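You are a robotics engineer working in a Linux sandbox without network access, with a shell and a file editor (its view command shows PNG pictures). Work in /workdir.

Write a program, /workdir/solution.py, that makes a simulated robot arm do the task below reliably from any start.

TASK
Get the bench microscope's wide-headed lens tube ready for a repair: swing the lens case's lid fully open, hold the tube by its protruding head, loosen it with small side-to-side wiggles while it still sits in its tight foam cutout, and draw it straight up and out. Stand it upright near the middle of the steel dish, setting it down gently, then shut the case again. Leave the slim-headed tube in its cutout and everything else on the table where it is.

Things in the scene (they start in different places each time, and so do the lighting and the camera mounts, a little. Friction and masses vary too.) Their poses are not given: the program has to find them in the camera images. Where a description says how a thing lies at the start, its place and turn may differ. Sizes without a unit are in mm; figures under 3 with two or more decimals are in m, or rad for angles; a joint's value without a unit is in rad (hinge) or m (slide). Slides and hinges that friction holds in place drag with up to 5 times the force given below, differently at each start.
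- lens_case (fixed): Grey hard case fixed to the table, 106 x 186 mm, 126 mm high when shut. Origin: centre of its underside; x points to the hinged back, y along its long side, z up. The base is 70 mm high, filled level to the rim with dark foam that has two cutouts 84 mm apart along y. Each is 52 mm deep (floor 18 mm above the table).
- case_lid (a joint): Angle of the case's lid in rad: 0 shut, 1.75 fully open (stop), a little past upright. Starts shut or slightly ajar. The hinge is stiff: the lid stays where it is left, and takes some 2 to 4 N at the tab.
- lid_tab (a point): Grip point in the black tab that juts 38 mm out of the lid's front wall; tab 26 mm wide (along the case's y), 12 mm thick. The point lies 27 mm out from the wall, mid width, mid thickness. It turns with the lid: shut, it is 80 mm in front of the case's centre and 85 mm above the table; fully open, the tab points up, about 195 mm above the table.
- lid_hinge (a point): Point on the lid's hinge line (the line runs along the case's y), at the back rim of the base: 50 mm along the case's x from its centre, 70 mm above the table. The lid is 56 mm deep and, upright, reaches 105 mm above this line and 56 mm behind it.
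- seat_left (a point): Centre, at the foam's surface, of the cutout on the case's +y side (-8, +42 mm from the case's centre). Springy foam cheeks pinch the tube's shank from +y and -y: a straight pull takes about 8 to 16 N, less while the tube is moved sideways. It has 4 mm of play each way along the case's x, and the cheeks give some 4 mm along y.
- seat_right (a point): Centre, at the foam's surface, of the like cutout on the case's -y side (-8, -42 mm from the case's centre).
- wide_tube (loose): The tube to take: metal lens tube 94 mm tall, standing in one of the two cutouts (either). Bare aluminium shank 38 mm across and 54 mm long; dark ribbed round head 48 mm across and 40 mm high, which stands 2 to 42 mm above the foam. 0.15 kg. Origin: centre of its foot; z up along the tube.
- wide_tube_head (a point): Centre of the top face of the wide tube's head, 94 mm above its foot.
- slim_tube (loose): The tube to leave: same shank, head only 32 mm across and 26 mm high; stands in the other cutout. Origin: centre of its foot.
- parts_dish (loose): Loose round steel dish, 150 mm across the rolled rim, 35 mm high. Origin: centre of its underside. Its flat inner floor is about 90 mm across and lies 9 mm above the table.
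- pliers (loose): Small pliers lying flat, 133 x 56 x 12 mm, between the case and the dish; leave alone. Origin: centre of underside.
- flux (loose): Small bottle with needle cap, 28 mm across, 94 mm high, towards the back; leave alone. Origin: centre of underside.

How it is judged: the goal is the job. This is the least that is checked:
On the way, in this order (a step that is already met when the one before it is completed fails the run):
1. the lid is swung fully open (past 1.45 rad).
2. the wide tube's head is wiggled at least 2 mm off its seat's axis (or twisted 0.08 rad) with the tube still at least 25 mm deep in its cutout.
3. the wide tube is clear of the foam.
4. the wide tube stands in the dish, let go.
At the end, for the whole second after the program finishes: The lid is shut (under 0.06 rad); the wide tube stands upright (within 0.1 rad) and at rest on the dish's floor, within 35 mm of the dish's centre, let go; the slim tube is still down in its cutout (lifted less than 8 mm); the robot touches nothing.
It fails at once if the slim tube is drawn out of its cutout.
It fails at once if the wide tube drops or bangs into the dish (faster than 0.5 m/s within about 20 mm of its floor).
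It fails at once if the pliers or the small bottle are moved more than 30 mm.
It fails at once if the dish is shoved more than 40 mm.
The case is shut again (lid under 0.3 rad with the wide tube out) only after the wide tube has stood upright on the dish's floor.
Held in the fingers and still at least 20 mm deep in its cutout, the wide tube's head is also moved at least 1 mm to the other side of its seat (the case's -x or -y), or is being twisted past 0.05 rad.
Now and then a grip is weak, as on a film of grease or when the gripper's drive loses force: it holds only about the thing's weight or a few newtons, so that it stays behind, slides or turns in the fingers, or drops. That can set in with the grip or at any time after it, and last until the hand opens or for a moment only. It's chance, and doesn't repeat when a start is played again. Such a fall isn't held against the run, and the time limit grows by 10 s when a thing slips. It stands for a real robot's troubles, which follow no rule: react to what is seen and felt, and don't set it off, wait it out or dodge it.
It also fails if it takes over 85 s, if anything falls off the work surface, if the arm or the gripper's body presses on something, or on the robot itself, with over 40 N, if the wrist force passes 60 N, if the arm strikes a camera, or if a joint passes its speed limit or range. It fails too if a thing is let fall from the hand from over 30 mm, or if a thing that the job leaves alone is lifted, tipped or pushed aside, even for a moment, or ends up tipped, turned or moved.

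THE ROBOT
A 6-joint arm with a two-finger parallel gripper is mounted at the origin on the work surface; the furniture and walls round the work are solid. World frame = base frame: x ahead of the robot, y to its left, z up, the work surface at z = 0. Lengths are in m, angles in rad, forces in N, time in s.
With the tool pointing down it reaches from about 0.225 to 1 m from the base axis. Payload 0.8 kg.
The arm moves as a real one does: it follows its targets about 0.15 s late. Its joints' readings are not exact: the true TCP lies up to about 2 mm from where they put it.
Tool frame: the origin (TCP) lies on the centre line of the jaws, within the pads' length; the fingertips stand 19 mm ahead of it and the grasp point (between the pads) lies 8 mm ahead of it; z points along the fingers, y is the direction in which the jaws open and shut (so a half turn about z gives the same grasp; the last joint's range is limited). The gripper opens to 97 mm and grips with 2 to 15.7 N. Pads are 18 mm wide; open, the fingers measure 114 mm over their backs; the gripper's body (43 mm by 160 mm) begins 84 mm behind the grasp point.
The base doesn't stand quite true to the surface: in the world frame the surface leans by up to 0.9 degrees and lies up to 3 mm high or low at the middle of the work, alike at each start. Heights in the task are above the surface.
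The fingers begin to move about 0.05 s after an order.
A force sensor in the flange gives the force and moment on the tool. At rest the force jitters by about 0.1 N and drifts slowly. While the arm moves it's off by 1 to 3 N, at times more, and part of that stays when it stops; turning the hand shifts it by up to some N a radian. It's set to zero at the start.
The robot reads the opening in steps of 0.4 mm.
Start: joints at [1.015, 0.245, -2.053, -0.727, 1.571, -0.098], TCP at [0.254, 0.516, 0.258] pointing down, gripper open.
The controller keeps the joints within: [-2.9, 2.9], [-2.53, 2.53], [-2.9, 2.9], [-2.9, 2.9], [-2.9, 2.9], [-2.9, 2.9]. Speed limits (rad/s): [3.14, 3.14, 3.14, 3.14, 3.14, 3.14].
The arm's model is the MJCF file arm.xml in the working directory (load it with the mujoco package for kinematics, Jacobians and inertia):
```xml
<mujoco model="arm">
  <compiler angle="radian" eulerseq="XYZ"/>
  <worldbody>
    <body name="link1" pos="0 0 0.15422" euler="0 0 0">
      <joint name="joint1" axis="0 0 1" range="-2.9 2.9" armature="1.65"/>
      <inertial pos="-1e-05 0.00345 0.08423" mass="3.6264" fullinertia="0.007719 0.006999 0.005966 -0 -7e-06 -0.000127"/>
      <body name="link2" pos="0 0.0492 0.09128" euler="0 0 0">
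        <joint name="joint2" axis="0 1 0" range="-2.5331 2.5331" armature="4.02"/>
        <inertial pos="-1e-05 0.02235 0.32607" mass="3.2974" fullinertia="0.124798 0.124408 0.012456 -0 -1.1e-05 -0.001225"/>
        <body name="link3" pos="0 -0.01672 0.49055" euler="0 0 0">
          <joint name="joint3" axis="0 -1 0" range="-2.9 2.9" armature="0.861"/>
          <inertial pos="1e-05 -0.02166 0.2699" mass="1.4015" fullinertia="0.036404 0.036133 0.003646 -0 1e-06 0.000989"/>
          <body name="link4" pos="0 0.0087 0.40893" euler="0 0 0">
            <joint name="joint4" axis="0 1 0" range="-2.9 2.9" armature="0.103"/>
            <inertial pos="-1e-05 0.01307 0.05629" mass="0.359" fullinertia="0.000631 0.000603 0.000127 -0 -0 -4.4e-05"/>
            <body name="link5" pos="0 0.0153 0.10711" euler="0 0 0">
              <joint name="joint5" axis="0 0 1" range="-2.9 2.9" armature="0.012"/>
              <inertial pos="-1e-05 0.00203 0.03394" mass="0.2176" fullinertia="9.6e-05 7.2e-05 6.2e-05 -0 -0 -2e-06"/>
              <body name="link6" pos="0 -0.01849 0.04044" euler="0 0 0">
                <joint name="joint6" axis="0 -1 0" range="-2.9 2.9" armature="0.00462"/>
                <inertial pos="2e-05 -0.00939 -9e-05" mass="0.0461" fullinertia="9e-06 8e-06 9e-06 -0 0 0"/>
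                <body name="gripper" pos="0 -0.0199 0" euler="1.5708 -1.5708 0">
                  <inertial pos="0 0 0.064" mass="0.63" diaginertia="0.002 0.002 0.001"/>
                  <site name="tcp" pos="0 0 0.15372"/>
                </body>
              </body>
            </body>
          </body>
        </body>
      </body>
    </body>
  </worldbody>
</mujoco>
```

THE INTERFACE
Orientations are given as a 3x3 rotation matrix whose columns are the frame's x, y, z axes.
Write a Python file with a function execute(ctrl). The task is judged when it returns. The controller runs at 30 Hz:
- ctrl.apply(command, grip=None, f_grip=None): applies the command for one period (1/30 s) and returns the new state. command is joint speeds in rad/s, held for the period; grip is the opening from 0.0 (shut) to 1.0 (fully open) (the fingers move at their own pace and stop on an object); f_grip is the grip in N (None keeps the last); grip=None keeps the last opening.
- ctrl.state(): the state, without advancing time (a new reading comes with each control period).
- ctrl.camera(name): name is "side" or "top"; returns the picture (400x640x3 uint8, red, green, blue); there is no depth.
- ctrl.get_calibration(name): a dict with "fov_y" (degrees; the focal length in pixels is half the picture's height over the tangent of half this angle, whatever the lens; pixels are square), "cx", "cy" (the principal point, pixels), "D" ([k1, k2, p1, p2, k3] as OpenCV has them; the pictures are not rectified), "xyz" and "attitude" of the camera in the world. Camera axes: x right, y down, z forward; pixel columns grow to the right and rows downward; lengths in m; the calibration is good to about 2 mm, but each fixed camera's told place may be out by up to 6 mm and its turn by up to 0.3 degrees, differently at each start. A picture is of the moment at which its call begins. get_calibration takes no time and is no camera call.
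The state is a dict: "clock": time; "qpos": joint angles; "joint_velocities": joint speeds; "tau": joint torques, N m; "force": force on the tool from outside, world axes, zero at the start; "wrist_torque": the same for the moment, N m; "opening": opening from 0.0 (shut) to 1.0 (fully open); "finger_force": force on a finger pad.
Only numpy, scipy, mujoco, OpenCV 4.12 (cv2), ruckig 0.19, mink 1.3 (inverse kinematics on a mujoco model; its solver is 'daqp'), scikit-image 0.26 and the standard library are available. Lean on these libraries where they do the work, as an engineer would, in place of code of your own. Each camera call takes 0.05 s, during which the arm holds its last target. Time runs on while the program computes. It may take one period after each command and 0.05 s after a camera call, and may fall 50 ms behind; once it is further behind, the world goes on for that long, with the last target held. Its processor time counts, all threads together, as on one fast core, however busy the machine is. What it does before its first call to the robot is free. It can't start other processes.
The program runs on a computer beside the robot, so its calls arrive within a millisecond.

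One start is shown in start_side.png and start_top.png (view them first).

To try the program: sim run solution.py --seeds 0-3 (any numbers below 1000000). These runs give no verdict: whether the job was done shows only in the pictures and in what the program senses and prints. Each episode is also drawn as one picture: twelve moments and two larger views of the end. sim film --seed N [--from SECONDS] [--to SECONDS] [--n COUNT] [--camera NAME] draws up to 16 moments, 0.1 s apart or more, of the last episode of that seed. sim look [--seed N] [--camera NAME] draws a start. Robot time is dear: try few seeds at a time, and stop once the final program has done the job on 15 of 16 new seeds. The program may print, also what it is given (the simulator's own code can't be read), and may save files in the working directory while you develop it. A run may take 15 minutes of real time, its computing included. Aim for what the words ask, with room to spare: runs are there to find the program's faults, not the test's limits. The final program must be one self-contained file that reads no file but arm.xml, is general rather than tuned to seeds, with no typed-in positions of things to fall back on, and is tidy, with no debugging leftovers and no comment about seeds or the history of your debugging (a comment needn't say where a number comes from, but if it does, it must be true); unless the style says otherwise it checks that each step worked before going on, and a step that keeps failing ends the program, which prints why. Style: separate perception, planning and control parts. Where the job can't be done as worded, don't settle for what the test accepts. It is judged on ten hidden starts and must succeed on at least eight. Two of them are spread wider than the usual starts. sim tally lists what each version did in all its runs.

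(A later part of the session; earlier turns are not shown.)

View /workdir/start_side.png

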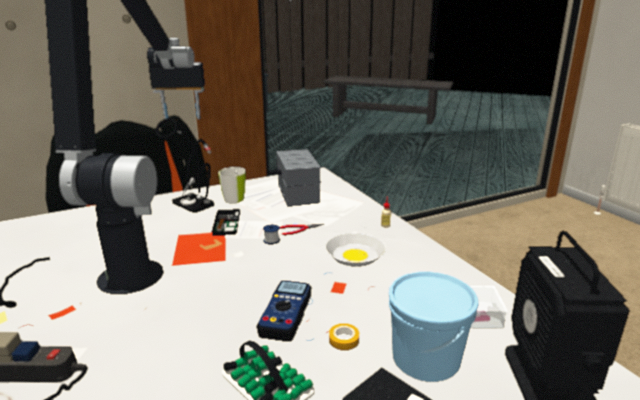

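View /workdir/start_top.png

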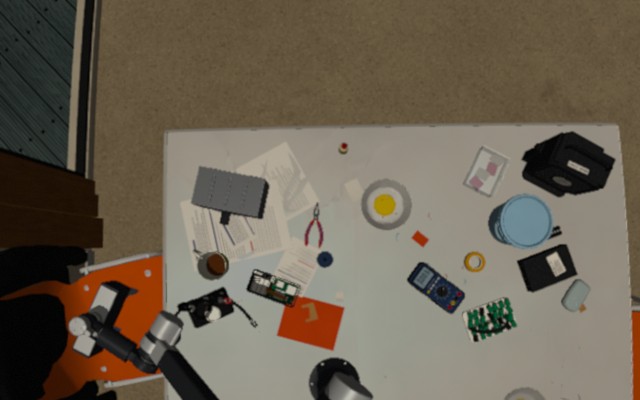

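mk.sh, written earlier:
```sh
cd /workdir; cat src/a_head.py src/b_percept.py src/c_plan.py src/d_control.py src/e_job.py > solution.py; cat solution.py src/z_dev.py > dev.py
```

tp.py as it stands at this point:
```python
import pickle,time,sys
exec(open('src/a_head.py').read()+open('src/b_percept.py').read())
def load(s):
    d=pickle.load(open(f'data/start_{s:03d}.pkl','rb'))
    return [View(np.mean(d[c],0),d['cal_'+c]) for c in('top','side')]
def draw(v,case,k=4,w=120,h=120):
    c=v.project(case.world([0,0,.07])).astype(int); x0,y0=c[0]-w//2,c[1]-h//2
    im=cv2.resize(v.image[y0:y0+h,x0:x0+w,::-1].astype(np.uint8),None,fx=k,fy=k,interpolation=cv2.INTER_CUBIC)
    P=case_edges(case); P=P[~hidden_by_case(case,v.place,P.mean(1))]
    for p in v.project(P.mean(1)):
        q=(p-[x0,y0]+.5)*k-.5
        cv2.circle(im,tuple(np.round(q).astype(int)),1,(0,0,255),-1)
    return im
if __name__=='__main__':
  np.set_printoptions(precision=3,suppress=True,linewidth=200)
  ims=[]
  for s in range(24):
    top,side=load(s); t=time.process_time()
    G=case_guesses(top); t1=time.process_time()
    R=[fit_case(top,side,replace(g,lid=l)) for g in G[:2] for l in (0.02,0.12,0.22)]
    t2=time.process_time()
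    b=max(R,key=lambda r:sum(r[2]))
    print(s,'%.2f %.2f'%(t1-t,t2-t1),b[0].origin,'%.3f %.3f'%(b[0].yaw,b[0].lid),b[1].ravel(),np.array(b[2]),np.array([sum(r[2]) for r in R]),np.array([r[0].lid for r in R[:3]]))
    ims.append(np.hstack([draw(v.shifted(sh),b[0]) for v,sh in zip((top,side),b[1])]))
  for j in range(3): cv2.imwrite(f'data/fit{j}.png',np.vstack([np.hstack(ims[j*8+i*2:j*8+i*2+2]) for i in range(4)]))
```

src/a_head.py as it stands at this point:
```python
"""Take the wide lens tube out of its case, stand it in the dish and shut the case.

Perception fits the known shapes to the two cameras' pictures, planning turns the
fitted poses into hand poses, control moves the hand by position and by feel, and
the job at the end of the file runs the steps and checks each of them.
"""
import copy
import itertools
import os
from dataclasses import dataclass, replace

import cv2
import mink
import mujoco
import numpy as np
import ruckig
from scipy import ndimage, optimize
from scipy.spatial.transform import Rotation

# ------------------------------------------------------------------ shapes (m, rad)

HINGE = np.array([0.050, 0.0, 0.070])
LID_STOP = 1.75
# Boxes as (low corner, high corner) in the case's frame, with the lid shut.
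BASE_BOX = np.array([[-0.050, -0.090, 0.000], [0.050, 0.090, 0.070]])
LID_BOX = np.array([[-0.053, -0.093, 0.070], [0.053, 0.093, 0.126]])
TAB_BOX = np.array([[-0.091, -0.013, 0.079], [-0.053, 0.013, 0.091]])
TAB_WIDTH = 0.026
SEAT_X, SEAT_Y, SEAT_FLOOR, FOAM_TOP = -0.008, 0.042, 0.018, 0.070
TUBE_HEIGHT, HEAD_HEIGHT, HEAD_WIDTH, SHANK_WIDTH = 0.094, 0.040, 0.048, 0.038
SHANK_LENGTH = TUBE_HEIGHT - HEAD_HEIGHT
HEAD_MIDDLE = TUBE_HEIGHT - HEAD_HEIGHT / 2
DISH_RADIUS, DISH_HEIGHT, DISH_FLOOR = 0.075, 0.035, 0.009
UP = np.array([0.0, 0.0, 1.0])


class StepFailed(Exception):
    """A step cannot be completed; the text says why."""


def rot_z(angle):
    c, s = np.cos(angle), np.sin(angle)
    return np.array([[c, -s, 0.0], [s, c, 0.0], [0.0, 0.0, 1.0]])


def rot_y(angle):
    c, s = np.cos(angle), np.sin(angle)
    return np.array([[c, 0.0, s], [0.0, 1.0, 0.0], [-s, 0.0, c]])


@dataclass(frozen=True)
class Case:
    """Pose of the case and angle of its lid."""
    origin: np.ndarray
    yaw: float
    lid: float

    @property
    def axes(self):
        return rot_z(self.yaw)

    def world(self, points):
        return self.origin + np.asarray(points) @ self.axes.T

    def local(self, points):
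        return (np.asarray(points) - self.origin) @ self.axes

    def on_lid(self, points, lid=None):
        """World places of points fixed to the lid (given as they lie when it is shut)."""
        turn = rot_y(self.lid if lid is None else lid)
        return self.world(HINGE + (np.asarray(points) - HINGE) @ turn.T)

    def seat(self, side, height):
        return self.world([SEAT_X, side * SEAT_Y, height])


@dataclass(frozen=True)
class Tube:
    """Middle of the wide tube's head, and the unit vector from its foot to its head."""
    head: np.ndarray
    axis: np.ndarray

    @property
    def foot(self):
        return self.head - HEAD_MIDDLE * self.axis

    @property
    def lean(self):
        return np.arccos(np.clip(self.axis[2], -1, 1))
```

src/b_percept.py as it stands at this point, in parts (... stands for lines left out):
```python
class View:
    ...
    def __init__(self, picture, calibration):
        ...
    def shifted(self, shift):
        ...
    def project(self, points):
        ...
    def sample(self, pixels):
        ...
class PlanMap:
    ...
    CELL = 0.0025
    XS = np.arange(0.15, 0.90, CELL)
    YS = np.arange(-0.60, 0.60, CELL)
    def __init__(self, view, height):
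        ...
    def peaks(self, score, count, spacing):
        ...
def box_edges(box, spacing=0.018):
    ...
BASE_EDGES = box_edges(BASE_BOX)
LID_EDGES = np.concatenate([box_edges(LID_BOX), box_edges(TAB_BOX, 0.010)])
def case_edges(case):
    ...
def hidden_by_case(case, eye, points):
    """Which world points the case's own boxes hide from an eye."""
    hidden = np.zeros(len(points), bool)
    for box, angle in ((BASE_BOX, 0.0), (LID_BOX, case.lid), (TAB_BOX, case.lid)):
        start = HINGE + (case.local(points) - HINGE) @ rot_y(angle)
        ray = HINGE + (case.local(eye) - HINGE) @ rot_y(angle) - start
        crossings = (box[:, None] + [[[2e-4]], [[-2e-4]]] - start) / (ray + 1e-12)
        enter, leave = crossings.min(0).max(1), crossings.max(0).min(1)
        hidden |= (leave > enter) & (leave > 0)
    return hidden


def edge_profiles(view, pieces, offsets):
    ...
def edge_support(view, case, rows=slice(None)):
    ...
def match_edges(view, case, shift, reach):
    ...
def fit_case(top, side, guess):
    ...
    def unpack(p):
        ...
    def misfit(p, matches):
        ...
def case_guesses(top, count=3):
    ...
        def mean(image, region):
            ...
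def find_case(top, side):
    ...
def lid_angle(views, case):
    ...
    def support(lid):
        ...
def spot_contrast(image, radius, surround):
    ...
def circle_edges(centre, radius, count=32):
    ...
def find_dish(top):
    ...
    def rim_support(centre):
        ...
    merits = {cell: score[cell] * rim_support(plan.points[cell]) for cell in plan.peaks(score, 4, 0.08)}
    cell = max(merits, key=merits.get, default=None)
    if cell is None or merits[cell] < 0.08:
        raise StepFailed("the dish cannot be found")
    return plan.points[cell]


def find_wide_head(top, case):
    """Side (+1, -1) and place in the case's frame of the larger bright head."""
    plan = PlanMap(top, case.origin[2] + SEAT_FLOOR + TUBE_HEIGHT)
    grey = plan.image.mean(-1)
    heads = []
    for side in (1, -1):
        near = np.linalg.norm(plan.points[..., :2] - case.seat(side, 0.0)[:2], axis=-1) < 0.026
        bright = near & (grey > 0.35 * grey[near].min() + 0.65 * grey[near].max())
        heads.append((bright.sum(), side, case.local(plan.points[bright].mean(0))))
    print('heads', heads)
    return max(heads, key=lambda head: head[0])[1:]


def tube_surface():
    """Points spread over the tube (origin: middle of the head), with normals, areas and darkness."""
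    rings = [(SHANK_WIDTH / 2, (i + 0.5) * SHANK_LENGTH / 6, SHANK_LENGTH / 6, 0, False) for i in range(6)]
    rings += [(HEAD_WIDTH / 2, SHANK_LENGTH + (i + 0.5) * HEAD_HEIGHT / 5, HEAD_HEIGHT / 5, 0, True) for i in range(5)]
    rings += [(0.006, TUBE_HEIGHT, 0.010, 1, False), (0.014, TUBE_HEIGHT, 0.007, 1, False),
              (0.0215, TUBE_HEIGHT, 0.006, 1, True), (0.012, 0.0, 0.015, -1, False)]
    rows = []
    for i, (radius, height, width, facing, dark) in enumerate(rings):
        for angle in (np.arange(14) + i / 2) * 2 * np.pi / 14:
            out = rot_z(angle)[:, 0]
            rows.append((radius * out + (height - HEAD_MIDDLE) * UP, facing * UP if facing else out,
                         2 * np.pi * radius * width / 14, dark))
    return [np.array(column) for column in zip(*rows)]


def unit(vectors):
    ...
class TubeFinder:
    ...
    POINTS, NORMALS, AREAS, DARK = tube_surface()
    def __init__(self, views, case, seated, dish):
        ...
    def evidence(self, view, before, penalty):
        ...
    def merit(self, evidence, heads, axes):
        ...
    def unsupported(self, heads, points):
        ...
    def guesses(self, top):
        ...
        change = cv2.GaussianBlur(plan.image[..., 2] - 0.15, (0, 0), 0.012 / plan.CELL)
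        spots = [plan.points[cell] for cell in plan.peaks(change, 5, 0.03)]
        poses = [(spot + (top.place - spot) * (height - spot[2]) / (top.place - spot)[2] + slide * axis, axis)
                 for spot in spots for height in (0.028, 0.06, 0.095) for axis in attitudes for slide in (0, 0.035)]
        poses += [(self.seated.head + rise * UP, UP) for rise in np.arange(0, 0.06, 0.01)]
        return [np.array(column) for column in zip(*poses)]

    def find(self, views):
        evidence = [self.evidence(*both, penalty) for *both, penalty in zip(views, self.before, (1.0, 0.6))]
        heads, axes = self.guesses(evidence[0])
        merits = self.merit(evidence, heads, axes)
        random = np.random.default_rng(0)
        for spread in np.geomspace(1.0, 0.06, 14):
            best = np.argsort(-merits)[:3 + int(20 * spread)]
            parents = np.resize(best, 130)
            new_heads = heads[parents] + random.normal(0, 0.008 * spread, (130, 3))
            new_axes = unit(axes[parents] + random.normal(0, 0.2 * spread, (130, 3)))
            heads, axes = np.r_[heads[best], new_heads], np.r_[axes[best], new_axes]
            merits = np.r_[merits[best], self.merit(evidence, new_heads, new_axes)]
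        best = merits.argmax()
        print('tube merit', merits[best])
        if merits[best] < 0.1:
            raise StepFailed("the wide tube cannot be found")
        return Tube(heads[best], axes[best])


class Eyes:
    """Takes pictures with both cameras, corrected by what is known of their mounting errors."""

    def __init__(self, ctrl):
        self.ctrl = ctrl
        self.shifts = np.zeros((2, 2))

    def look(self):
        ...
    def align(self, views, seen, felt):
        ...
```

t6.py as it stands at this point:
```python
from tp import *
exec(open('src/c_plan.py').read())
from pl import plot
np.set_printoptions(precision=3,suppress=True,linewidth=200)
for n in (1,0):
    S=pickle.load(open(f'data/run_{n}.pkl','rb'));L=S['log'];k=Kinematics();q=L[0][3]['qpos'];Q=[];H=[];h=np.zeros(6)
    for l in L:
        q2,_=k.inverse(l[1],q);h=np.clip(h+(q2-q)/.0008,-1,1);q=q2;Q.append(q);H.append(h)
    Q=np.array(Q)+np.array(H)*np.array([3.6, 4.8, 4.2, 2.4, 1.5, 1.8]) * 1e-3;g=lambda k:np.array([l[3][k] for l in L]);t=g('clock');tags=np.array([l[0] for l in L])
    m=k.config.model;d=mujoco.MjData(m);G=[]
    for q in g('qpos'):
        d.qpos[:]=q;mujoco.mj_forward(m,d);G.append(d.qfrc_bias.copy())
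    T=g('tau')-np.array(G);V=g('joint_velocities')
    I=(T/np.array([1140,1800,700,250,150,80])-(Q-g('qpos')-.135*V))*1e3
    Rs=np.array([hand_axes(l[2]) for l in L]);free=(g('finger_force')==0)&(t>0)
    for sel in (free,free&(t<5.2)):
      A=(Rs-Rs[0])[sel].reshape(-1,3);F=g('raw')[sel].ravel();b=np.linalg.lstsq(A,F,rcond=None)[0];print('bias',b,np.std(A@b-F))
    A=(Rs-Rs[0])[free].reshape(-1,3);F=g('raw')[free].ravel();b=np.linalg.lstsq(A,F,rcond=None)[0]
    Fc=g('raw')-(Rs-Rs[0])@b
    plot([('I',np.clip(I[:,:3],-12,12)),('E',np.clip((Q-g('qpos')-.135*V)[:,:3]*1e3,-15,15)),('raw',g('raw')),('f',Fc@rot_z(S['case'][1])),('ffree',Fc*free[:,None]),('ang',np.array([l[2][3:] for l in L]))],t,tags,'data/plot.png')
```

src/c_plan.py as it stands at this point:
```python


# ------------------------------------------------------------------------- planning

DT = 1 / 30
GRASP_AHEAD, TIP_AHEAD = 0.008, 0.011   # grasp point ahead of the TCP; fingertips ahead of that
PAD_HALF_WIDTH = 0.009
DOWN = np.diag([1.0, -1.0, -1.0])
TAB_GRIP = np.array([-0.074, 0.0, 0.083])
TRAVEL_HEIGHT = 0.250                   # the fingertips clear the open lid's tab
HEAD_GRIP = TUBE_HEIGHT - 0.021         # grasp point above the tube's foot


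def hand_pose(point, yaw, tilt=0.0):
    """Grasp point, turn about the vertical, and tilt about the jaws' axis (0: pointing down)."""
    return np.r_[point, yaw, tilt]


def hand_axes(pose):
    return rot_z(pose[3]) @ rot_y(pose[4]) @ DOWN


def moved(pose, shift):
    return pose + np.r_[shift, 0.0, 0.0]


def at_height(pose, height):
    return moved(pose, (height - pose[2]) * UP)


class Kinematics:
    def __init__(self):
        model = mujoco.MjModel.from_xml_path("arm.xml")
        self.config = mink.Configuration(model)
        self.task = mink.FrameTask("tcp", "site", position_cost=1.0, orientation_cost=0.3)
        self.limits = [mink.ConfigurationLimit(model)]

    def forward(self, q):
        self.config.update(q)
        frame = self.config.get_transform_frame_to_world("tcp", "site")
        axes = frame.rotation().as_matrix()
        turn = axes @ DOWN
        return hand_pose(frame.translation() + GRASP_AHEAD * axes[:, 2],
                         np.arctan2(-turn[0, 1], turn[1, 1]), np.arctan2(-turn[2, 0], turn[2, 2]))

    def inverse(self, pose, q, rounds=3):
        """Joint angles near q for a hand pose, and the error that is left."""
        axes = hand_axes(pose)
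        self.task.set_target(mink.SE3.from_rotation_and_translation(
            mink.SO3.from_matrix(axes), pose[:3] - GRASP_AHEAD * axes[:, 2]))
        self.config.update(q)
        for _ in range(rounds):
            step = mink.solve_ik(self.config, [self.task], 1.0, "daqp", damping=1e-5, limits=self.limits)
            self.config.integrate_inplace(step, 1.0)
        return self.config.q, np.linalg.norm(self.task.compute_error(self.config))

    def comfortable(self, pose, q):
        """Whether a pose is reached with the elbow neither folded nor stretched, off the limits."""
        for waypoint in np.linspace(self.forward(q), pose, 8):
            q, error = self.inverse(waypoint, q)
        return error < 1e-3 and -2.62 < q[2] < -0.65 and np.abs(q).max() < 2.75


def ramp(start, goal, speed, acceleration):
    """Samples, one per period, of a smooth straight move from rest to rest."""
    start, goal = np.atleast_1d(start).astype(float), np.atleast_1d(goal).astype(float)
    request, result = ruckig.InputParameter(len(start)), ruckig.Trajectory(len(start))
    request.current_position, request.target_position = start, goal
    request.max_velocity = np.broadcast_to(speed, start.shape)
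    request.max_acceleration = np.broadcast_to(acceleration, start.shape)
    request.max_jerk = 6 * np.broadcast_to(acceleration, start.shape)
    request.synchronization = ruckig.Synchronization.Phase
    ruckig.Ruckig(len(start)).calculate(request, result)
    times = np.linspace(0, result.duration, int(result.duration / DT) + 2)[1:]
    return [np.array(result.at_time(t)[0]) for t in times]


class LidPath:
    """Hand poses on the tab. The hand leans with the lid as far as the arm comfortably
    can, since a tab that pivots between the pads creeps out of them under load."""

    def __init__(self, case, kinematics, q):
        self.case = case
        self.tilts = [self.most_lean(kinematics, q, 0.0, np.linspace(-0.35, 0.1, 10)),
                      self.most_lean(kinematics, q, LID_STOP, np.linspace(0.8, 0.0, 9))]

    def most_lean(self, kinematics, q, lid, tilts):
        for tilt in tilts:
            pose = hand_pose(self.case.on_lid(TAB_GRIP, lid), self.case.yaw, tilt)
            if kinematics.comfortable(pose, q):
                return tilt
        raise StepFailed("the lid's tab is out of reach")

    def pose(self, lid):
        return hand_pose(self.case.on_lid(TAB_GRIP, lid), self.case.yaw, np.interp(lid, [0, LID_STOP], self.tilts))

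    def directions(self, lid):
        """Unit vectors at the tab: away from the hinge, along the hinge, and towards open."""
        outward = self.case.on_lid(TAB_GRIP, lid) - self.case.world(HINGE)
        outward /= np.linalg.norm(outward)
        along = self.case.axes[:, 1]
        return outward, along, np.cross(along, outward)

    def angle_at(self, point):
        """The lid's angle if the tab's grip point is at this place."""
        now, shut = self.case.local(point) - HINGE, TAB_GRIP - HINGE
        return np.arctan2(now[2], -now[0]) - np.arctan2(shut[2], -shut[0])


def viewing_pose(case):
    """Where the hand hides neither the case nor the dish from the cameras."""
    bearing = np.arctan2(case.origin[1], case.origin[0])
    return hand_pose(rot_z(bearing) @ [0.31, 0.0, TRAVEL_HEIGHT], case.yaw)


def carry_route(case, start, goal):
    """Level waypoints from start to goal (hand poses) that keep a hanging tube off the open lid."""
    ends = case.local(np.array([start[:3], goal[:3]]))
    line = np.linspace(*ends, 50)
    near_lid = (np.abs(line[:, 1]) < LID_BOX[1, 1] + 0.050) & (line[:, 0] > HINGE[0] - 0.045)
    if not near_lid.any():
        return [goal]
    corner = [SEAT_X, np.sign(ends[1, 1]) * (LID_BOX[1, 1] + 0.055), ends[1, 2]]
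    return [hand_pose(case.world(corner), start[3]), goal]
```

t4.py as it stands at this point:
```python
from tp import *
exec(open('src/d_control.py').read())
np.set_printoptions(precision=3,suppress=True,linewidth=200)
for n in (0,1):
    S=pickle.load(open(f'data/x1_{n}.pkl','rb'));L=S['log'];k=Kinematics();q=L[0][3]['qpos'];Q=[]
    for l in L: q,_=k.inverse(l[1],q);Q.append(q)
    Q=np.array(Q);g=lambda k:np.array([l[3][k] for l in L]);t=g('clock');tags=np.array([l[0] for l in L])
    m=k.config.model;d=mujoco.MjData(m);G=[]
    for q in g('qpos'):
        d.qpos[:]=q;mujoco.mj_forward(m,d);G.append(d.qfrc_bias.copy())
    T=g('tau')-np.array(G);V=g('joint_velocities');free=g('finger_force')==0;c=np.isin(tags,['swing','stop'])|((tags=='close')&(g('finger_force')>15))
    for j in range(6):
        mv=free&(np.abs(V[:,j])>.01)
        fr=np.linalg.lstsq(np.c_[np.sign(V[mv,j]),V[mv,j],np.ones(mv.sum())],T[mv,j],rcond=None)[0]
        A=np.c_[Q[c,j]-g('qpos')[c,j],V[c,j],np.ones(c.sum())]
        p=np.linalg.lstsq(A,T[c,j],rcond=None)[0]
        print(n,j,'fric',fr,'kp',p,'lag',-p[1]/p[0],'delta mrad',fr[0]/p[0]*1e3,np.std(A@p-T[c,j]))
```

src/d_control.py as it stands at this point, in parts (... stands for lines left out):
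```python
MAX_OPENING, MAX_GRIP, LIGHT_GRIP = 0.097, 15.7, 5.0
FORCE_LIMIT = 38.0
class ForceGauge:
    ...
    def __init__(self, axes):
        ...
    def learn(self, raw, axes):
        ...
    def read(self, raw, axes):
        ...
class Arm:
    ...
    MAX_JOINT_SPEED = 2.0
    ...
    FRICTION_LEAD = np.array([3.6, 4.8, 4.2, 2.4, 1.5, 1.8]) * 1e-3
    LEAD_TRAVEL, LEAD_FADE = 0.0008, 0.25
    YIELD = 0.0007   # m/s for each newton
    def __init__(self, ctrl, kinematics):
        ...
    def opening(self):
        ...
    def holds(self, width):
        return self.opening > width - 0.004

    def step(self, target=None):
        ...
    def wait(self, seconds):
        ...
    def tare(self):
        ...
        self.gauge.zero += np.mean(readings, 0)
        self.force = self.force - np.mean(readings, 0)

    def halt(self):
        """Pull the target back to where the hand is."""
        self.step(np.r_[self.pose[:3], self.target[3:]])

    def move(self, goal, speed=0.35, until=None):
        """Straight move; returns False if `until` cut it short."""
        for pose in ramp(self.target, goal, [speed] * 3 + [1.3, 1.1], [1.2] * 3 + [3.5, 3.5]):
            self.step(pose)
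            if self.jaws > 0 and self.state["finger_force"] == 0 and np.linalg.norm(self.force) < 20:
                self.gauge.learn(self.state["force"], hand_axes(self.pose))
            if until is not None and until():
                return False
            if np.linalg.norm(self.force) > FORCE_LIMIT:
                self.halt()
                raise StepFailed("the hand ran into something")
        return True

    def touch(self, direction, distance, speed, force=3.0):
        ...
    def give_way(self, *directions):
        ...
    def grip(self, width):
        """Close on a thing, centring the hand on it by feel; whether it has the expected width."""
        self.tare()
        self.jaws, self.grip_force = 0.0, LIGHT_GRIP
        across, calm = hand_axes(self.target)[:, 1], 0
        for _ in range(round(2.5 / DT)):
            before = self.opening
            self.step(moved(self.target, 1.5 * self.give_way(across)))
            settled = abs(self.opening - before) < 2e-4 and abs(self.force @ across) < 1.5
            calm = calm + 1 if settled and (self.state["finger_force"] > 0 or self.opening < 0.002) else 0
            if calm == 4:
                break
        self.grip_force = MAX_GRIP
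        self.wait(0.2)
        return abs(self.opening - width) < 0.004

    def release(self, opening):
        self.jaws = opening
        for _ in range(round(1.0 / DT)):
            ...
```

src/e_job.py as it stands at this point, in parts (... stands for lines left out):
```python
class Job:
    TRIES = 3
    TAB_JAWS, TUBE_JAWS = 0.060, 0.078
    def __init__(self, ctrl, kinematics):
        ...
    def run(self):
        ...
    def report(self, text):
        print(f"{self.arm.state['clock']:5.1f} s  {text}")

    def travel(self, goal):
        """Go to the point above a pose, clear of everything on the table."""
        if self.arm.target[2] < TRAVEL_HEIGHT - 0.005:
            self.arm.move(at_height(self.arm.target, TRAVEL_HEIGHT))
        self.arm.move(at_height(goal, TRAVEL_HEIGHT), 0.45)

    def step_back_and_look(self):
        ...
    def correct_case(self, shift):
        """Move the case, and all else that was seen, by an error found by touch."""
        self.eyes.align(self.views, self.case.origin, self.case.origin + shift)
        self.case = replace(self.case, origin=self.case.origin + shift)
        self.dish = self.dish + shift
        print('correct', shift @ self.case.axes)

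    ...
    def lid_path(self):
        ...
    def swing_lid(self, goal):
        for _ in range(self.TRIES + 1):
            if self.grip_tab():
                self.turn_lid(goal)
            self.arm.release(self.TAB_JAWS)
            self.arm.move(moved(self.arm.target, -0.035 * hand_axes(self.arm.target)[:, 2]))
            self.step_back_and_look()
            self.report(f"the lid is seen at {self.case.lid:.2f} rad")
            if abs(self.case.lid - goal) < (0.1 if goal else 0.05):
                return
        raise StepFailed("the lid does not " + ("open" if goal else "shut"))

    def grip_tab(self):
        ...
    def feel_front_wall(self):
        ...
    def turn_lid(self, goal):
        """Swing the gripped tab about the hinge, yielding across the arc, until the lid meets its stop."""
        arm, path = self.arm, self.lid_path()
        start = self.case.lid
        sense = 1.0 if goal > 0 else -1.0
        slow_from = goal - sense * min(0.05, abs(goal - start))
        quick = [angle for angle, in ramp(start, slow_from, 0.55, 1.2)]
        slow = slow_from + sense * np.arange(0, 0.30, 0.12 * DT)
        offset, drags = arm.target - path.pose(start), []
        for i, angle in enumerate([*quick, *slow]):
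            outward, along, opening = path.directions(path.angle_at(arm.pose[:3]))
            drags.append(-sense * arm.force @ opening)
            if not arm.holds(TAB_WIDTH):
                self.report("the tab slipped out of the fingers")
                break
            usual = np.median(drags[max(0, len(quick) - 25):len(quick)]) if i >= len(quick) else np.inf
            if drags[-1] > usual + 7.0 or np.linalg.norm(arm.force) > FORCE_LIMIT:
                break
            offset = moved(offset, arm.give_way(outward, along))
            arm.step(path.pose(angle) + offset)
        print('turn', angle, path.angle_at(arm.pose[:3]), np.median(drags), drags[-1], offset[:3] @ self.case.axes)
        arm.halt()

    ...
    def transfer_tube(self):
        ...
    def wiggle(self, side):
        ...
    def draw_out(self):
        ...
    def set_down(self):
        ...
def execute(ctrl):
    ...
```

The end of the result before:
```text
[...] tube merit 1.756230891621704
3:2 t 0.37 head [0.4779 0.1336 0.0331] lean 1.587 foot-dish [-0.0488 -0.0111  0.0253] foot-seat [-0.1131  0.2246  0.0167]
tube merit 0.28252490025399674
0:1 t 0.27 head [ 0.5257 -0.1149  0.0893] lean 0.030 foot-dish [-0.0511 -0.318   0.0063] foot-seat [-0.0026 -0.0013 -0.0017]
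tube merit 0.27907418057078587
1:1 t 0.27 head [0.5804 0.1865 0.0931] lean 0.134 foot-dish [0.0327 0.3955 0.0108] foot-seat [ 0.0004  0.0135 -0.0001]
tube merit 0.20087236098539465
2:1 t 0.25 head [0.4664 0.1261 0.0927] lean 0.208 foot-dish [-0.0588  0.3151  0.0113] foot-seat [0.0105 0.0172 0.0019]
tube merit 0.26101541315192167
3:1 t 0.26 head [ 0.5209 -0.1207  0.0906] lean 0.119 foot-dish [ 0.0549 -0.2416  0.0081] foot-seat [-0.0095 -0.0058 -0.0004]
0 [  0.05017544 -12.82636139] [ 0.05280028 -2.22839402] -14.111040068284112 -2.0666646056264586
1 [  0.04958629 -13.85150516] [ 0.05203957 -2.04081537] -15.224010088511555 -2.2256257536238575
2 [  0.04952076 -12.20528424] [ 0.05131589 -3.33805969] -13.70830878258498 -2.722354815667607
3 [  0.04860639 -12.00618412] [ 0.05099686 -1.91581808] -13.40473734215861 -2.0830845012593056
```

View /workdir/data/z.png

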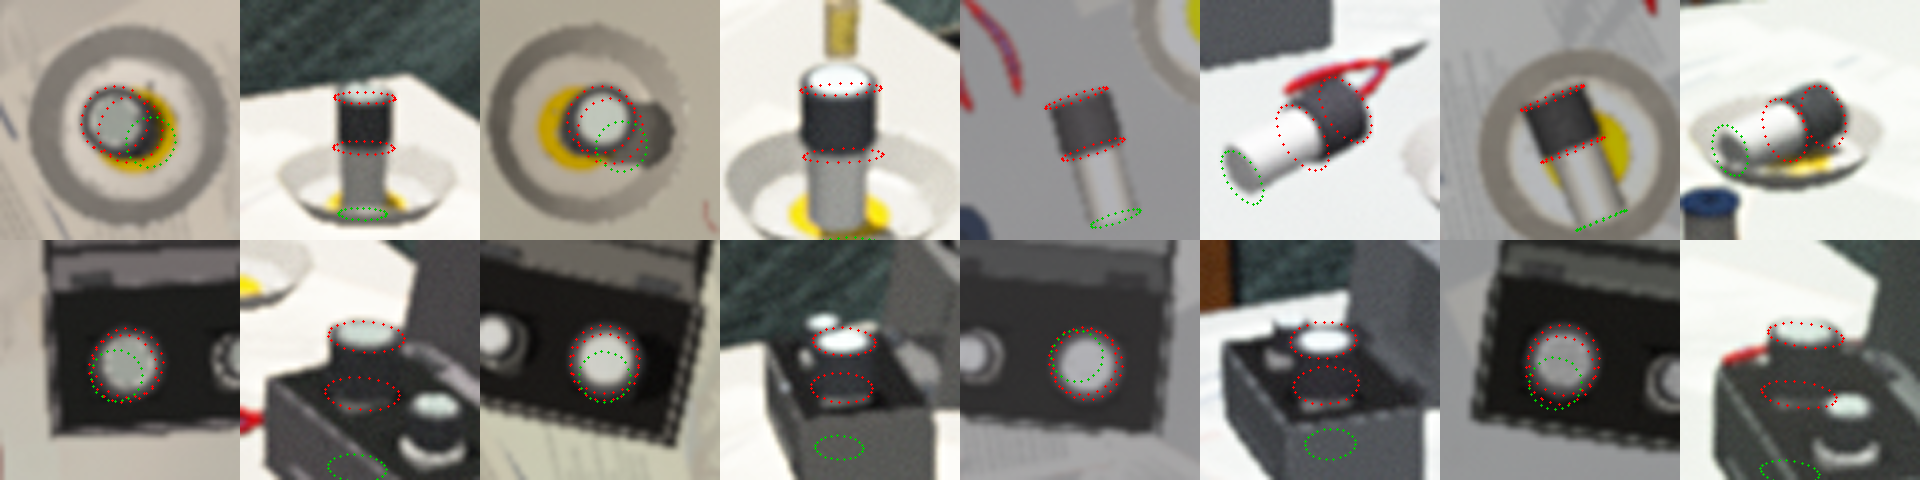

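```bash
cd /workdir; python - <<'E'
s=open('src/a_head.py').read()
s=s.replace('''    """A step cannot be completed; the text says why."""
''','''    """A step cannot be completed; the text says why."""


class TryAgain(Exception):
    """One attempt at a step went wrong in a way that a fresh look and grip can mend."""
''')
s=s.replace('''        return self.world([SEAT_X, side * SEAT_Y, height])
''','''        return self.world([SEAT_X, side * SEAT_Y, height])

    def in_box_frames(self, points):
        """Each of the case's boxes, with world points as they lie relative to it."""
        local = self.local(points)
        with_lid = HINGE + (local - HINGE) @ rot_y(self.lid)
        return (BASE_BOX, local), (LID_BOX, with_lid), (TAB_BOX, with_lid)

    def depth_in_foam(self, tube):
        """How deep a tube stands in a cutout; zero if it is anywhere else."""
        x, y, z = self.local(tube.foot)
        in_cutout = tube.upright and np.hypot(x - SEAT_X, abs(y) - SEAT_Y) < 0.02
        return float(np.clip(FOAM_TOP - z, 0, FOAM_TOP - SEAT_FLOOR)) if in_cutout else 0.0
''')
s=s.replace('''        return np.arccos(np.clip(self.axis[2], -1, 1))
''','''        return np.arccos(np.clip(self.axis[2], -1, 1))

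    @property
    def upright(self):
        return self.lean < 0.01
''')
s=s.replace("import os\n","").replace("from scipy.spatial.transform import Rotation\n","")
open('src/a_head.py','w').write(s)

s=open('src/b_percept.py').read()
s=s.replace('''    for box, angle in ((BASE_BOX, 0.0), (LID_BOX, case.lid), (TAB_BOX, case.lid)):
        start = HINGE + (case.local(points) - HINGE) @ rot_y(angle)
        ray = HINGE + (case.local(eye) - HINGE) @ rot_y(angle) - start
        crossings = (box[:, None] + [[[2e-4]], [[-2e-4]]] - start) / (ray + 1e-12)
''','''    for (box, start), (_, end) in zip(case.in_box_frames(points), case.in_box_frames(eye)):
        inner = box + [[2e-4], [-2e-4]]
        crossings = (inner[:, None] - start) / (end - start + 1e-12)
''')
i=s.index("    def find(self, views):"); j=s.index("class Eyes:")
s=s[:i]+'''    def search(self, evidence, heads, axes, turning):
        """Evolve the best of some poses; the best pose found and its merit."""
        random, brood = np.random.default_rng(0), 130 if turning else 40
        merits = self.merit(evidence, heads, axes)
        for spread in np.geomspace(1.0, 0.06, 14):
            best = np.argsort(-merits)[:3 + int(20 * spread)]
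            parents = np.resize(best, brood)
            new_heads = heads[parents] + random.normal(0, 0.008 * spread, (brood, 3))
            new_axes = unit(axes[parents] + random.normal(0, turning * spread, (brood, 3)))
            heads, axes = np.r_[heads[best], new_heads], np.r_[axes[best], new_axes]
            merits = np.r_[merits[best], self.merit(evidence, new_heads, new_axes)]
        return Tube(heads[merits.argmax()], axes[merits.argmax()]), merits.max()

    def find(self, views):
        # Other things can hide the tube from the side camera, so a miss there counts for less.
        evidence = [self.evidence(*pair, penalty) for *pair, penalty in zip(views, self.before, (1.0, 0.6))]
        tube, merit = self.search(evidence, *self.guesses(evidence[0]), turning=0.2)
        print('tube merit', merit, tube, tube.lean)
        if merit < 0.1:
            raise StepFailed("the wide tube cannot be found")
        if tube.lean < 0.55:   # it cannot rest at a small lean: that comes from its shadow
            tube, _ = self.search(evidence, tube.head[None], UP[None], turning=0.0)
        return tube


'''+s[j:]
i=s.index("def find_wide_head"); j=s.index("def tube_surface")
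s=s[:i]+'''def find_seated_tube(top, case):
    """The wide tube in the open case: of the two heads it has the larger bright top."""
    plan = PlanMap(top, case.origin[2] + SEAT_FLOOR + TUBE_HEIGHT)
    grey = plan.image.mean(-1)
    tops = []
    for side in (1, -1):
        near = np.linalg.norm(plan.points[..., :2] - case.seat(side, 0.0)[:2], axis=-1) < 0.026
        tops.append(plan.points[near & (grey > 0.35 * grey[near].min() + 0.65 * grey[near].max())])
    slim, wide = sorted(tops, key=len)
    print('heads', len(slim), len(wide), case.local(wide.mean(0)))
    if len(wide) < 1.15 * len(slim):
        raise StepFailed("the wide head cannot be told from the slim one")
    return Tube(wide.mean(0) - HEAD_HEIGHT / 2 * UP, UP)


'''+s[j:]
open('src/b_percept.py','w').write(s)

s=open('src/c_plan.py').read()
s=s.replace('''HEAD_GRIP = TUBE_HEIGHT - 0.021         # grasp point above the tube's foot
''','''LOW_CARRY = 0.130 + HEAD_MIDDLE         # a hanging tube clears the slim tube and the bottle
HIGH_CARRY = 0.230 + HEAD_MIDDLE        # a hanging tube clears the open lid too
TAB_JAWS, TUBE_JAWS = 0.060, 0.074
''')
s=s.replace('''np.abs(q).max() < 2.75
''','''np.abs(q).max() < 2.75

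    def wrist(self):
        """Places of the three wrist joints in the pose last solved."""
        return np.array([self.config.data.body(f"link{i}").xpos for i in (4, 5, 6)])
''')
s+='''

class TubePlanner:
    """Chooses how to take the tube by its head, and the hand pose that then stands it in the dish."""
    # Corners and edges of the open fingers and of the gripper's body, from the grasp point.
    OUTLINE = np.array([*itertools.product((-0.009, 0.009), (-0.046, 0.046), (0.011, -0.02, -0.05)),
                        *itertools.product((-0.022, 0.022), np.linspace(-0.08, 0.08, 5), (-0.084, -0.13))])
    WRIST_RADIUS, CLUTTER_HEIGHT = 0.045, 0.10

    def __init__(self, case, dish, kinematics, q):
        self.case, self.dish, self.kinematics, self.q = case, dish, kinematics, q

    def room(self, pose):
        """Least gap from hand to case and from wrist to clutter, at a pose and on the way up from it."""
        if not all(self.kinematics.comfortable(p, self.q) for p in (at_height(pose, HIGH_CARRY), pose)):
            return -np.inf
        wrist = self.kinematics.wrist()
        gaps = [wrist[:, 2].min() - self.WRIST_RADIUS - self.CLUTTER_HEIGHT]
        for points, radius in ((pose[:3] + self.OUTLINE @ hand_axes(pose).T, 0.0), (wrist, self.WRIST_RADIUS)):
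            rising = points + np.arange(0, 0.2, 0.02)[:, None, None] * UP
            gaps += [np.maximum(box[0] - local, local - box[1]).max(-1).min() - radius
                     for box, local in self.case.in_box_frames(rising)]
        return min(gaps)

    def choose(self, poses):
        """The first pose with ample room, else the roomiest; None if none has any."""
        rooms = []
        for pose in poses:
            rooms.append(self.room(pose))
            if rooms[-1] > 0.015:
                return pose
        return poses[np.argmax(rooms)] if max(rooms) > 0 else None

    def grasps(self, tube):
        """Hand poses on the head, most wanted first, each with the tilt that leaves the tube upright."""
        if tube.upright:
            return [(hand_pose(tube.head, self.case.yaw + turn), 0.0) for turn in (0, 0.5, -0.5, 1.0, -1.0, 1.57)]
        heading = np.arctan2(tube.axis[1], tube.axis[0])
        ways = [(heading - np.pi, -tube.lean), (heading + np.pi, -tube.lean), (heading, tube.lean)]
        return [(hand_pose(tube.head + 0.003 * UP, yaw, share * lean), (share - 1) * lean)
                for share in (0.3, 0.45, 0.15, 0.0) for yaw, lean in ways]

    def placings(self, grasp, tilt):
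        """Hand poses at the dish. A leaning hand leans away from the robot and the case, if it can."""
        point = self.dish + HEAD_MIDDLE * UP
        if tilt == 0:
            return [hand_pose(point, grasp[3] + turn) for turn in (0, 0.5, -0.5, 1.0, -1.0)]
        outwards = np.sign(self.case.local(self.dish)[1])
        bearings = np.arctan2(point[1], point[0]) + outwards * np.array([0.1, 0.5, -0.5, 0.9, -0.9, 1.3, -1.3])
        flips = (0.0,) if tilt > 0 else (np.pi, -np.pi)
        return [hand_pose(point, bearing + flip, tilt) for bearing in bearings for flip in flips]

    def plan(self, tube):
        for enough in (0.012, 0.0):
            for grasp, tilt in self.grasps(tube):
                placing = self.choose(self.placings(grasp, tilt)) if self.room(grasp) > enough else None
                if placing is not None:
                    return grasp, placing
        raise StepFailed("the wide tube lies where the hand cannot take it and stand it up")
'''
open('src/c_plan.py','w').write(s)

s=open('src/d_control.py').read()
s=s.replace('''        return self.opening > width - 0.004
''','''        return abs(self.opening - width) < 0.004
''')
i=s.index("    def move(self"); j=s.index("    def touch")
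s=s[:i]+'''    def move(self, goal, speed=0.35, watch=None):
        """Straight move. `watch` is called every period and may raise TryAgain to end it."""
        for pose in ramp(self.target, goal, [speed] * 3 + [1.3, 1.1], [1.2] * 3 + [3.5, 3.5]):
            self.step(pose)
            if np.linalg.norm(self.force) > FORCE_LIMIT:
                self.halt()
                raise StepFailed("the hand ran into something")
            if watch is not None:
                watch()
            if self.jaws > 0 and self.state["finger_force"] == 0:
                self.gauge.learn(self.state["force"], hand_axes(self.pose))

    def approach(self, goal, speed=0.09):
        """Move in among things, giving up at the first unexpected contact."""
        free = self.force

        def watch():
            if np.linalg.norm(self.force - free) > 8.0:
                raise TryAgain("the fingers bumped into something")

        self.move(goal, speed, watch)

'''+s[j:]
s=s.replace('''centring the hand on it by feel; whether it has the expected width."""''','''centring the hand on it by feel, and check its width."""''')
s=s.replace('''        return abs(self.opening - width) < 0.004

    def release(self, opening):
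        self.jaws = opening
''','''        if not self.holds(width):
            raise TryAgain(f"the fingers closed to {1000 * self.opening:.0f} mm, not {1000 * width:.0f} mm")

    def release(self, opening):
        self.halt()
        self.jaws = opening
''')
open('src/d_control.py','w').write(s)
E
cat > src/e_job.py <<'E'


# -------------------------------------------------------------------------- the job

class Job:
    TRIES = 4

    def __init__(self, ctrl, kinematics):
        self.arm, self.eyes, self.kinematics = Arm(ctrl, kinematics), Eyes(ctrl), kinematics
        self.views = self.eyes.look()
        self.case, self.eyes.shifts = find_case(*self.views)
        self.views = self.eyes.look()
        self.dish = find_dish(self.views[0])
        self.case_felt = False
        self.hinge_drag = 0.0
        print(self.case, self.dish)

    def run(self):
        self.swing_lid(LID_STOP)
        self.transfer_tube()
        self.swing_lid(0.0)
        self.report("done")

    def report(self, text):
        print(f"{self.arm.state['clock']:5.1f} s  {text}")

    def travel(self, goal, height=TRAVEL_HEIGHT):
        """Go to the point above a pose, clear of everything on the table."""
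        if self.arm.target[2] < height - 0.005:
            self.arm.move(at_height(self.arm.target, height))
        self.arm.move(at_height(goal, height), 0.45)

    def step_back_and_look(self):
        self.travel(viewing_pose(self.case))
        self.arm.wait(0.15)
        self.views = self.eyes.look()

    # The lid

    def swing_lid(self, goal):
        """Bring the lid to one of its two stops."""
        arm = self.arm
        for _ in range(self.TRIES):
            at_stop = False
            try:
                self.grip_tab()
                at_stop = self.turn_lid(goal)
            except TryAgain as trouble:
                self.report(trouble)
            arm.release(TAB_JAWS)
            arm.move(moved(arm.target, -0.035 * hand_axes(arm.target)[:, 2]))
            self.step_back_and_look()
            self.case = replace(self.case, lid=lid_angle(self.views, self.case))
            self.report(f"the lid is seen at {self.case.lid:.2f} rad")
            if abs(self.case.lid - goal) < (0.06 if at_stop else 0.025):
                return
        raise StepFailed("the lid does not " + ("open fully" if goal else "shut"))

    def lid_path(self):
        return LidPath(self.case, self.kinematics, self.arm.q)

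    def grip_tab(self):
        """Pinch the tab's sides. The first time, correct the case's place by what the fingers feel."""
        arm, path, lid = self.arm, self.lid_path(), self.case.lid
        arm.jaws = TAB_JAWS
        ready = moved(path.pose(lid), (0.0 if self.case_felt else 0.009) * path.directions(lid)[0])
        above = moved(ready, -0.04 * hand_axes(ready)[:, 2])
        # Turning first and tilting afterwards lets the force gauge tell its bias's parts apart.
        self.travel(above if self.case_felt else hand_pose(above[:3], above[3]))
        arm.move(above)
        arm.approach(ready)
        if not self.case_felt:
            self.feel_front_wall()
            arm.move(self.lid_path().pose(lid), 0.05)
        arm.grip(TAB_WIDTH)
        if not self.case_felt:
            self.correct_case(self.case.axes[:, 1] * self.case.local(arm.pose[:3])[1])
            self.case_felt = True

    def feel_front_wall(self):
        """Touch the lid's front wall with the fingers astride the tab."""
        ahead = self.case.axes[:, 0]
        contact = self.arm.touch(ahead, 0.036, 0.014)
        if contact is None:
            raise TryAgain("the case's wall was not felt where it was seen")
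        corner = contact[:3] + hand_axes(contact) @ [PAD_HALF_WIDTH, 0.0, TIP_AHEAD]
        inward = self.case.axes @ rot_y(self.case.lid)[:, 0]
        gap = (corner - self.case.on_lid(LID_BOX[0])) @ inward
        self.correct_case(ahead * gap / (ahead @ inward))

    def correct_case(self, shift):
        """Move the case, and all else that was seen, by an error found by touch."""
        self.eyes.align(self.views, self.case.origin, self.case.origin + shift)
        self.case = replace(self.case, origin=self.case.origin + shift)
        self.dish = self.dish + shift
        print('correct', shift @ self.case.axes)

    def turn_lid(self, goal):
        """Swing the gripped tab about the hinge, yielding across the arc; whether the stop was felt."""
        arm, path, start = self.arm, self.lid_path(), self.case.lid
        sense = 1.0 if goal > 0 else -1.0
        slow_from = goal - sense * min(0.05, abs(goal - start))
        offset = arm.target - path.pose(start)

        def advance(angle):
            nonlocal offset
            outward, along, opening = path.directions(path.angle_at(arm.pose[:3]))
            offset = moved(offset, arm.give_way(outward, along))
            arm.step(path.pose(angle) + offset)
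            if not arm.holds(TAB_WIDTH):
                raise TryAgain("the tab slipped out of the fingers")
            if np.linalg.norm(arm.force) > FORCE_LIMIT:
                raise TryAgain("the lid resists too much")
            return -sense * arm.force @ opening

        drags = [advance(angle) for angle, in ramp(start, slow_from, 0.6, 1.2)]
        self.hinge_drag = max(self.hinge_drag, np.median(drags[-30:]))
        print('drag', np.median(drags), self.hinge_drag, np.max(drags), offset[:3] @ self.case.axes)
        for angle in slow_from + sense * np.arange(0, 0.22, 0.13 * DT):
            if advance(angle) > self.hinge_drag + 7.0:
                print('stop', angle, path.angle_at(arm.pose[:3]))
                return True
        return False

    # The tube

    def transfer_tube(self):
        """Stand the wide tube in the dish, taking it up again from wherever a slip leaves it."""
        tube = find_seated_tube(self.views[0], self.case)
        finder = TubeFinder(self.views, self.case, tube, self.dish)
        for attempt in range(self.TRIES):
            grasp, placing = TubePlanner(self.case, self.dish, self.kinematics, self.arm.q).plan(tube)
            print('plan', grasp, placing)
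            try:
                self.move_tube(grasp, placing, self.case.depth_in_foam(tube), stubborn=attempt > 0)
            except TryAgain as trouble:
                self.report(trouble)
            self.arm.release(TUBE_JAWS)
            self.step_back_and_look()
            tube = finder.find(self.views)
            off_centre = np.linalg.norm((tube.foot - self.dish)[:2])
            self.report(f"the tube is seen {'upright' if tube.upright else 'lying'}, "
                        f"{1000 * off_centre:.0f} mm from the dish's centre")
            if tube.upright and off_centre < 0.022:
                return
        raise StepFailed("the wide tube does not come to stand in the dish")

    def move_tube(self, grasp, placing, depth, stubborn):
        arm = self.arm
        arm.jaws = TUBE_JAWS
        if depth > 0:
            arm.move(at_height(grasp, LOW_CARRY))
        else:
            self.travel(grasp)
        arm.move(moved(grasp, 0.045 * UP))
        arm.approach(grasp)
        arm.grip(HEAD_WIDTH)
        if depth > 0:
            rim = arm.pose[2] + depth
            if depth > 0.025:
                self.wiggle(climb=0.007 if stubborn else 0.0, top=rim - 0.015)
            self.draw_out(rim)
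            route = [at_height(arm.target, LOW_CARRY)]
            route += carry_route(self.case, route[0], at_height(placing, LOW_CARRY))
        else:
            route = [at_height(arm.target, HIGH_CARRY), at_height(placing, HIGH_CARRY)]
        for waypoint in route:
            arm.move(waypoint, 0.3, self.check_tube_held)
        self.set_down(placing)

    def check_tube_held(self):
        if not self.arm.holds(HEAD_WIDTH):
            raise TryAgain("the tube slipped out of the fingers")

    def wiggle(self, climb, top):
        """Rock the tube from side to side, then fore and aft. With `climb` (m/s) it is also eased
        upwards, as far as the hand height `top`, which takes less grip than a straight pull."""
        arm = self.arm
        centre, rest = arm.pose[:3].copy(), arm.target.copy()
        ahead, aside = self.case.axes[:, 0], self.case.axes[:, 1]
        for axis, senses in ((aside, (1, -1, 1, -1)), (ahead, (1, -1))):
            for sense in senses:
                direction, farthest = sense * axis, -np.inf
                for _ in range(round(1.3 / DT)):
                    rise = climb * DT * UP if climb and arm.pose[2] < top else arm.give_way(UP)
                    arm.step(moved(arm.target, direction * 0.02 * DT + rise))
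                    self.check_tube_held()
                    if (arm.pose[:3] - centre) @ direction > 0.002 or -arm.force @ direction > 22:
                        break
                for _ in range(4):
                    arm.step()
                    slack = (arm.opening - HEAD_WIDTH) / 2
                    farthest = max(farthest, (arm.pose[:3] - centre) @ direction - slack)
                print('  stroke %.1f %.1f' % (farthest * 1e3, -arm.force @ direction), end='')
                if axis is aside and farthest < 0.002:
                    raise TryAgain("the tube does not follow the wiggle")
            arm.move(at_height(rest, arm.target[2]), 0.03)
        print()

    def draw_out(self, rim):
        """Pull straight up until the foot is past the foam, which it is at hand height `rim` if nothing slides."""
        arm, slack, last = self.arm, 0, None
        start = arm.pose[2]
        for height, in ramp(arm.target[2], rim + 0.012, 0.045, 0.25):
            arm.step(at_height(moved(arm.target, arm.give_way(*self.case.axes.T[:2])), height))
            self.check_tube_held()
            if -arm.force[2] > FORCE_LIMIT:
                raise TryAgain("the tube is stuck")
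            deep = start + 0.004 < arm.pose[2] < rim - 0.015
            slack = slack + 1 if deep and -arm.force[2] < 5.0 else 0
            if -arm.force[2] > 5: last = (arm.pose[2] - rim, arm.force[2])
            if slack * DT > 0.2:
                raise TryAgain("the fingers slide on the head")
        print('free at', last)
        if -arm.force[2] > 6.0:
            raise TryAgain("the tube has slid in the fingers and is still in the foam")

    def set_down(self, placing):
        """Lower the tube until its foot is felt to rest on the dish."""
        arm = self.arm
        arm.move(moved(placing, 0.036 * UP), 0.18, self.check_tube_held)
        contact = arm.touch(-UP, 0.036 + 0.014, 0.022, force=2.5)
        print('contact', None if contact is None else contact - placing)


def execute(ctrl):
    kinematics = Kinematics()
    try:
        Job(ctrl, kinematics).run()
    except StepFailed as reason:
        print("Stopped:", reason)
E
sh mk.sh
cat > t7.py <<'E'
from tp import *
exec(open('src/c_plan.py').read())
np.set_printoptions(precision=2,suppress=True,linewidth=200)
k=Kinematics();q0=np.array([1.015, 0.245, -2.053, -0.727, 1.571, -0.098])
for co,yaw,d in (([.57,.216,0],-.3,[.625,-.058,.009]),([.474,-.273,0],-.13,[.63,.127,.009]),([.499,.218,0],-.2,[.445,-.32,.009]),([.5,-.127,0],-.26,[.6,.335,.009])):
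    c=Case(np.array(co),yaw,1.75);d=np.array(d);q=q0
    for p in np.linspace(k.forward(q0),viewing_pose(c),20):q,_=k.inverse(p,q)
    P=TubePlanner(c,d,k,q);print('seat',P.plan(Tube(c.seat(1,.092),UP)),P.room(hand_pose(c.seat(1,.092),yaw)),LidPath(c,k,q).tilts)
    for h in np.arange(8)*np.pi/4:
        t=time.process_time();m=.35*c.origin+.65*d
        try: r=P.plan(Tube(np.r_[m[:2],.024],rot_z(h)@rot_y(1.5)@UP));print('%.2f'%h,r,'%.3f %.3f %.2fs'%(P.room(r[0]),P.room(r[1]),time.process_time()-t))
        except StepFailed as e: print(h,e)
E
python t7.py
```

```text
seat (array([ 0.57,  0.26,  0.09, -0.3 ,  0.  ]), array([ 0.62, -0.06,  0.08, -0.3 ,  0.  ])) 0.010999999999999996 [np.float64(-0.35), np.float64(0.8)]
0.0 the wide tube lies where the hand cannot take it and stand it up
0.7853981633974483 the wide tube lies where the hand cannot take it and stand it up
1.5707963267948966 the wide tube lies where the hand cannot take it and stand it up
2.356194490192345 the wide tube lies where the hand cannot take it and stand it up
3.141592653589793 the wide tube lies where the hand cannot take it and stand it up
3.93 (array([ 0.61,  0.04,  0.03,  0.79, -0.45]), array([ 0.62, -0.06,  0.08, -0.19,  1.05])) 0.021 0.028 0.01s
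4.71 (array([ 0.61,  0.04,  0.03,  1.57, -0.45]), array([ 0.62, -0.06,  0.08, -0.19,  1.05])) 0.041 0.028 0.01s
5.50 (array([ 0.61,  0.04,  0.03,  2.36, -0.45]), array([ 0.62, -0.06,  0.08, -0.19,  1.05])) 0.013 0.028 0.01s
seat (array([ 0.47, -0.23,  0.09, -0.13,  0.  ]), array([ 0.63,  0.13,  0.08, -0.13,  0.  ])) 0.010999999999999996 [np.float64(-0.35), np.float64(0.8)]
0.00 (array([ 0.58, -0.01,  0.03,  0.  ,  0.45]), array([ 0.63,  0.13,  0.08, -2.04, -1.05])) 0.046 0.028 0.03s
0.79 (array([ 0.58, -0.01,  0.03, -2.36, -0.45]), array([0.63, 0.13, 0.08, 0.3 , 1.05])) 0.046 0.028 0.01s
1.57 (array([ 0.58, -0.01,  0.03, -1.57, -0.45]), array([0.63, 0.13, 0.08, 0.3 , 1.05])) 0.046 0.028 0.01s
2.36 (array([ 0.58, -0.01,  0.03, -0.79, -0.45]), array([0.63, 0.13, 0.08, 0.3 , 1.05])) 0.014 0.028 0.01s
3.141592653589793 the wide tube lies where the hand cannot take it and stand it up
3.93 (array([ 0.58, -0.01,  0.03,  0.79, -0.45]), array([0.63, 0.13, 0.08, 0.3 , 1.05])) 0.027 0.028 0.01s
4.71 (array([ 0.58, -0.01,  0.03,  1.57, -0.45]), array([0.63, 0.13, 0.08, 0.3 , 1.05])) 0.046 0.028 0.01s
5.50 (array([ 0.58, -0.01,  0.03,  2.36, -0.45]), array([0.63, 0.13, 0.08, 0.3 , 1.05])) 0.046 0.028 0.01s
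seat (array([ 0.5 ,  0.26,  0.09, -0.2 ,  0.  ]), array([ 0.45, -0.32,  0.08, -0.2 ,  0.  ])) 0.010999999999999996 [np.float64(-0.35), np.float64(0.8)]
0.00 (array([ 0.46, -0.13,  0.03,  0.  ,  0.45]), array([ 0.45, -0.32,  0.08, -2.87, -1.05])) 0.046 0.028 0.03s
0.79 (array([ 0.46, -0.13,  0.03, -2.36, -0.45]), array([ 0.45, -0.32,  0.08, -0.72,  1.05])) 0.046 0.028 0.01s
1.57 (array([ 0.46, -0.13,  0.03, -1.57, -0.45]), array([ 0.45, -0.32,  0.08, -0.72,  1.05])) 0.046 0.028 0.01s
2.36 (array([ 0.46, -0.13,  0.03, -0.79, -0.45]), array([ 0.45, -0.32,  0.08, -0.72,  1.05])) 0.004 0.028 0.11s
3.14 (array([ 0.46, -0.13,  0.03,  0.  , -0.45]), array([ 0.45, -0.32,  0.08, -0.72,  1.05])) 0.004 0.028 0.08s
3.93 (array([ 0.46, -0.13,  0.03,  0.79, -0.45]), array([ 0.45, -0.32,  0.08, -0.72,  1.05])) 0.046 0.028 0.01s
4.71 (array([ 0.46, -0.13,  0.03,  1.57, -0.45]), array([ 0.45, -0.32,  0.08, -0.72,  1.05])) 0.046 0.028 0.02s
5.50 (array([ 0.46, -0.13,  0.03, -0.79,  0.45]), array([ 0.45, -0.32,  0.08, -2.87, -1.05])) 0.046 0.028 0.03s
seat (array([ 0.5 , -0.08,  0.09, -0.26,  0.  ]), array([ 0.6 ,  0.34,  0.08, -0.26,  0.  ])) 0.010999999999999996 [np.float64(-0.25), np.float64(0.8)]
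0.00 (array([0.56, 0.17, 0.03, 0.  , 0.45]), array([ 0.6 ,  0.34,  0.08, -1.73, -1.05])) 0.046 0.028 0.03s
0.79 (array([ 0.56,  0.17,  0.03, -2.36, -0.45]), array([0.6 , 0.34, 0.08, 0.61, 1.05])) 0.046 0.028 0.01s
1.57 (array([ 0.56,  0.17,  0.03, -1.57, -0.45]), array([0.6 , 0.34, 0.08, 0.61, 1.05])) 0.046 0.028 0.01s
2.36 (array([ 0.56,  0.17,  0.03, -0.79, -0.45]), array([0.6 , 0.34, 0.08, 0.61, 1.05])) 0.032 0.028 0.01s
3.141592653589793 the wide tube lies where the hand cannot take it and stand it up
3.93 (array([ 0.56,  0.17,  0.03,  0.79, -0.45]), array([0.6 , 0.34, 0.08, 0.61, 1.05])) 0.010 0.028 0.13s
4.71 (array([ 0.56,  0.17,  0.03,  1.57, -0.45]), array([0.6 , 0.34, 0.08, 0.61, 1.05])) 0.046 0.028 0.01s
5.50 (array([ 0.56,  0.17,  0.03,  2.36, -0.45]), array([0.6 , 0.34, 0.08, 0.61, 1.05])) 0.046 0.028 0.01s
```

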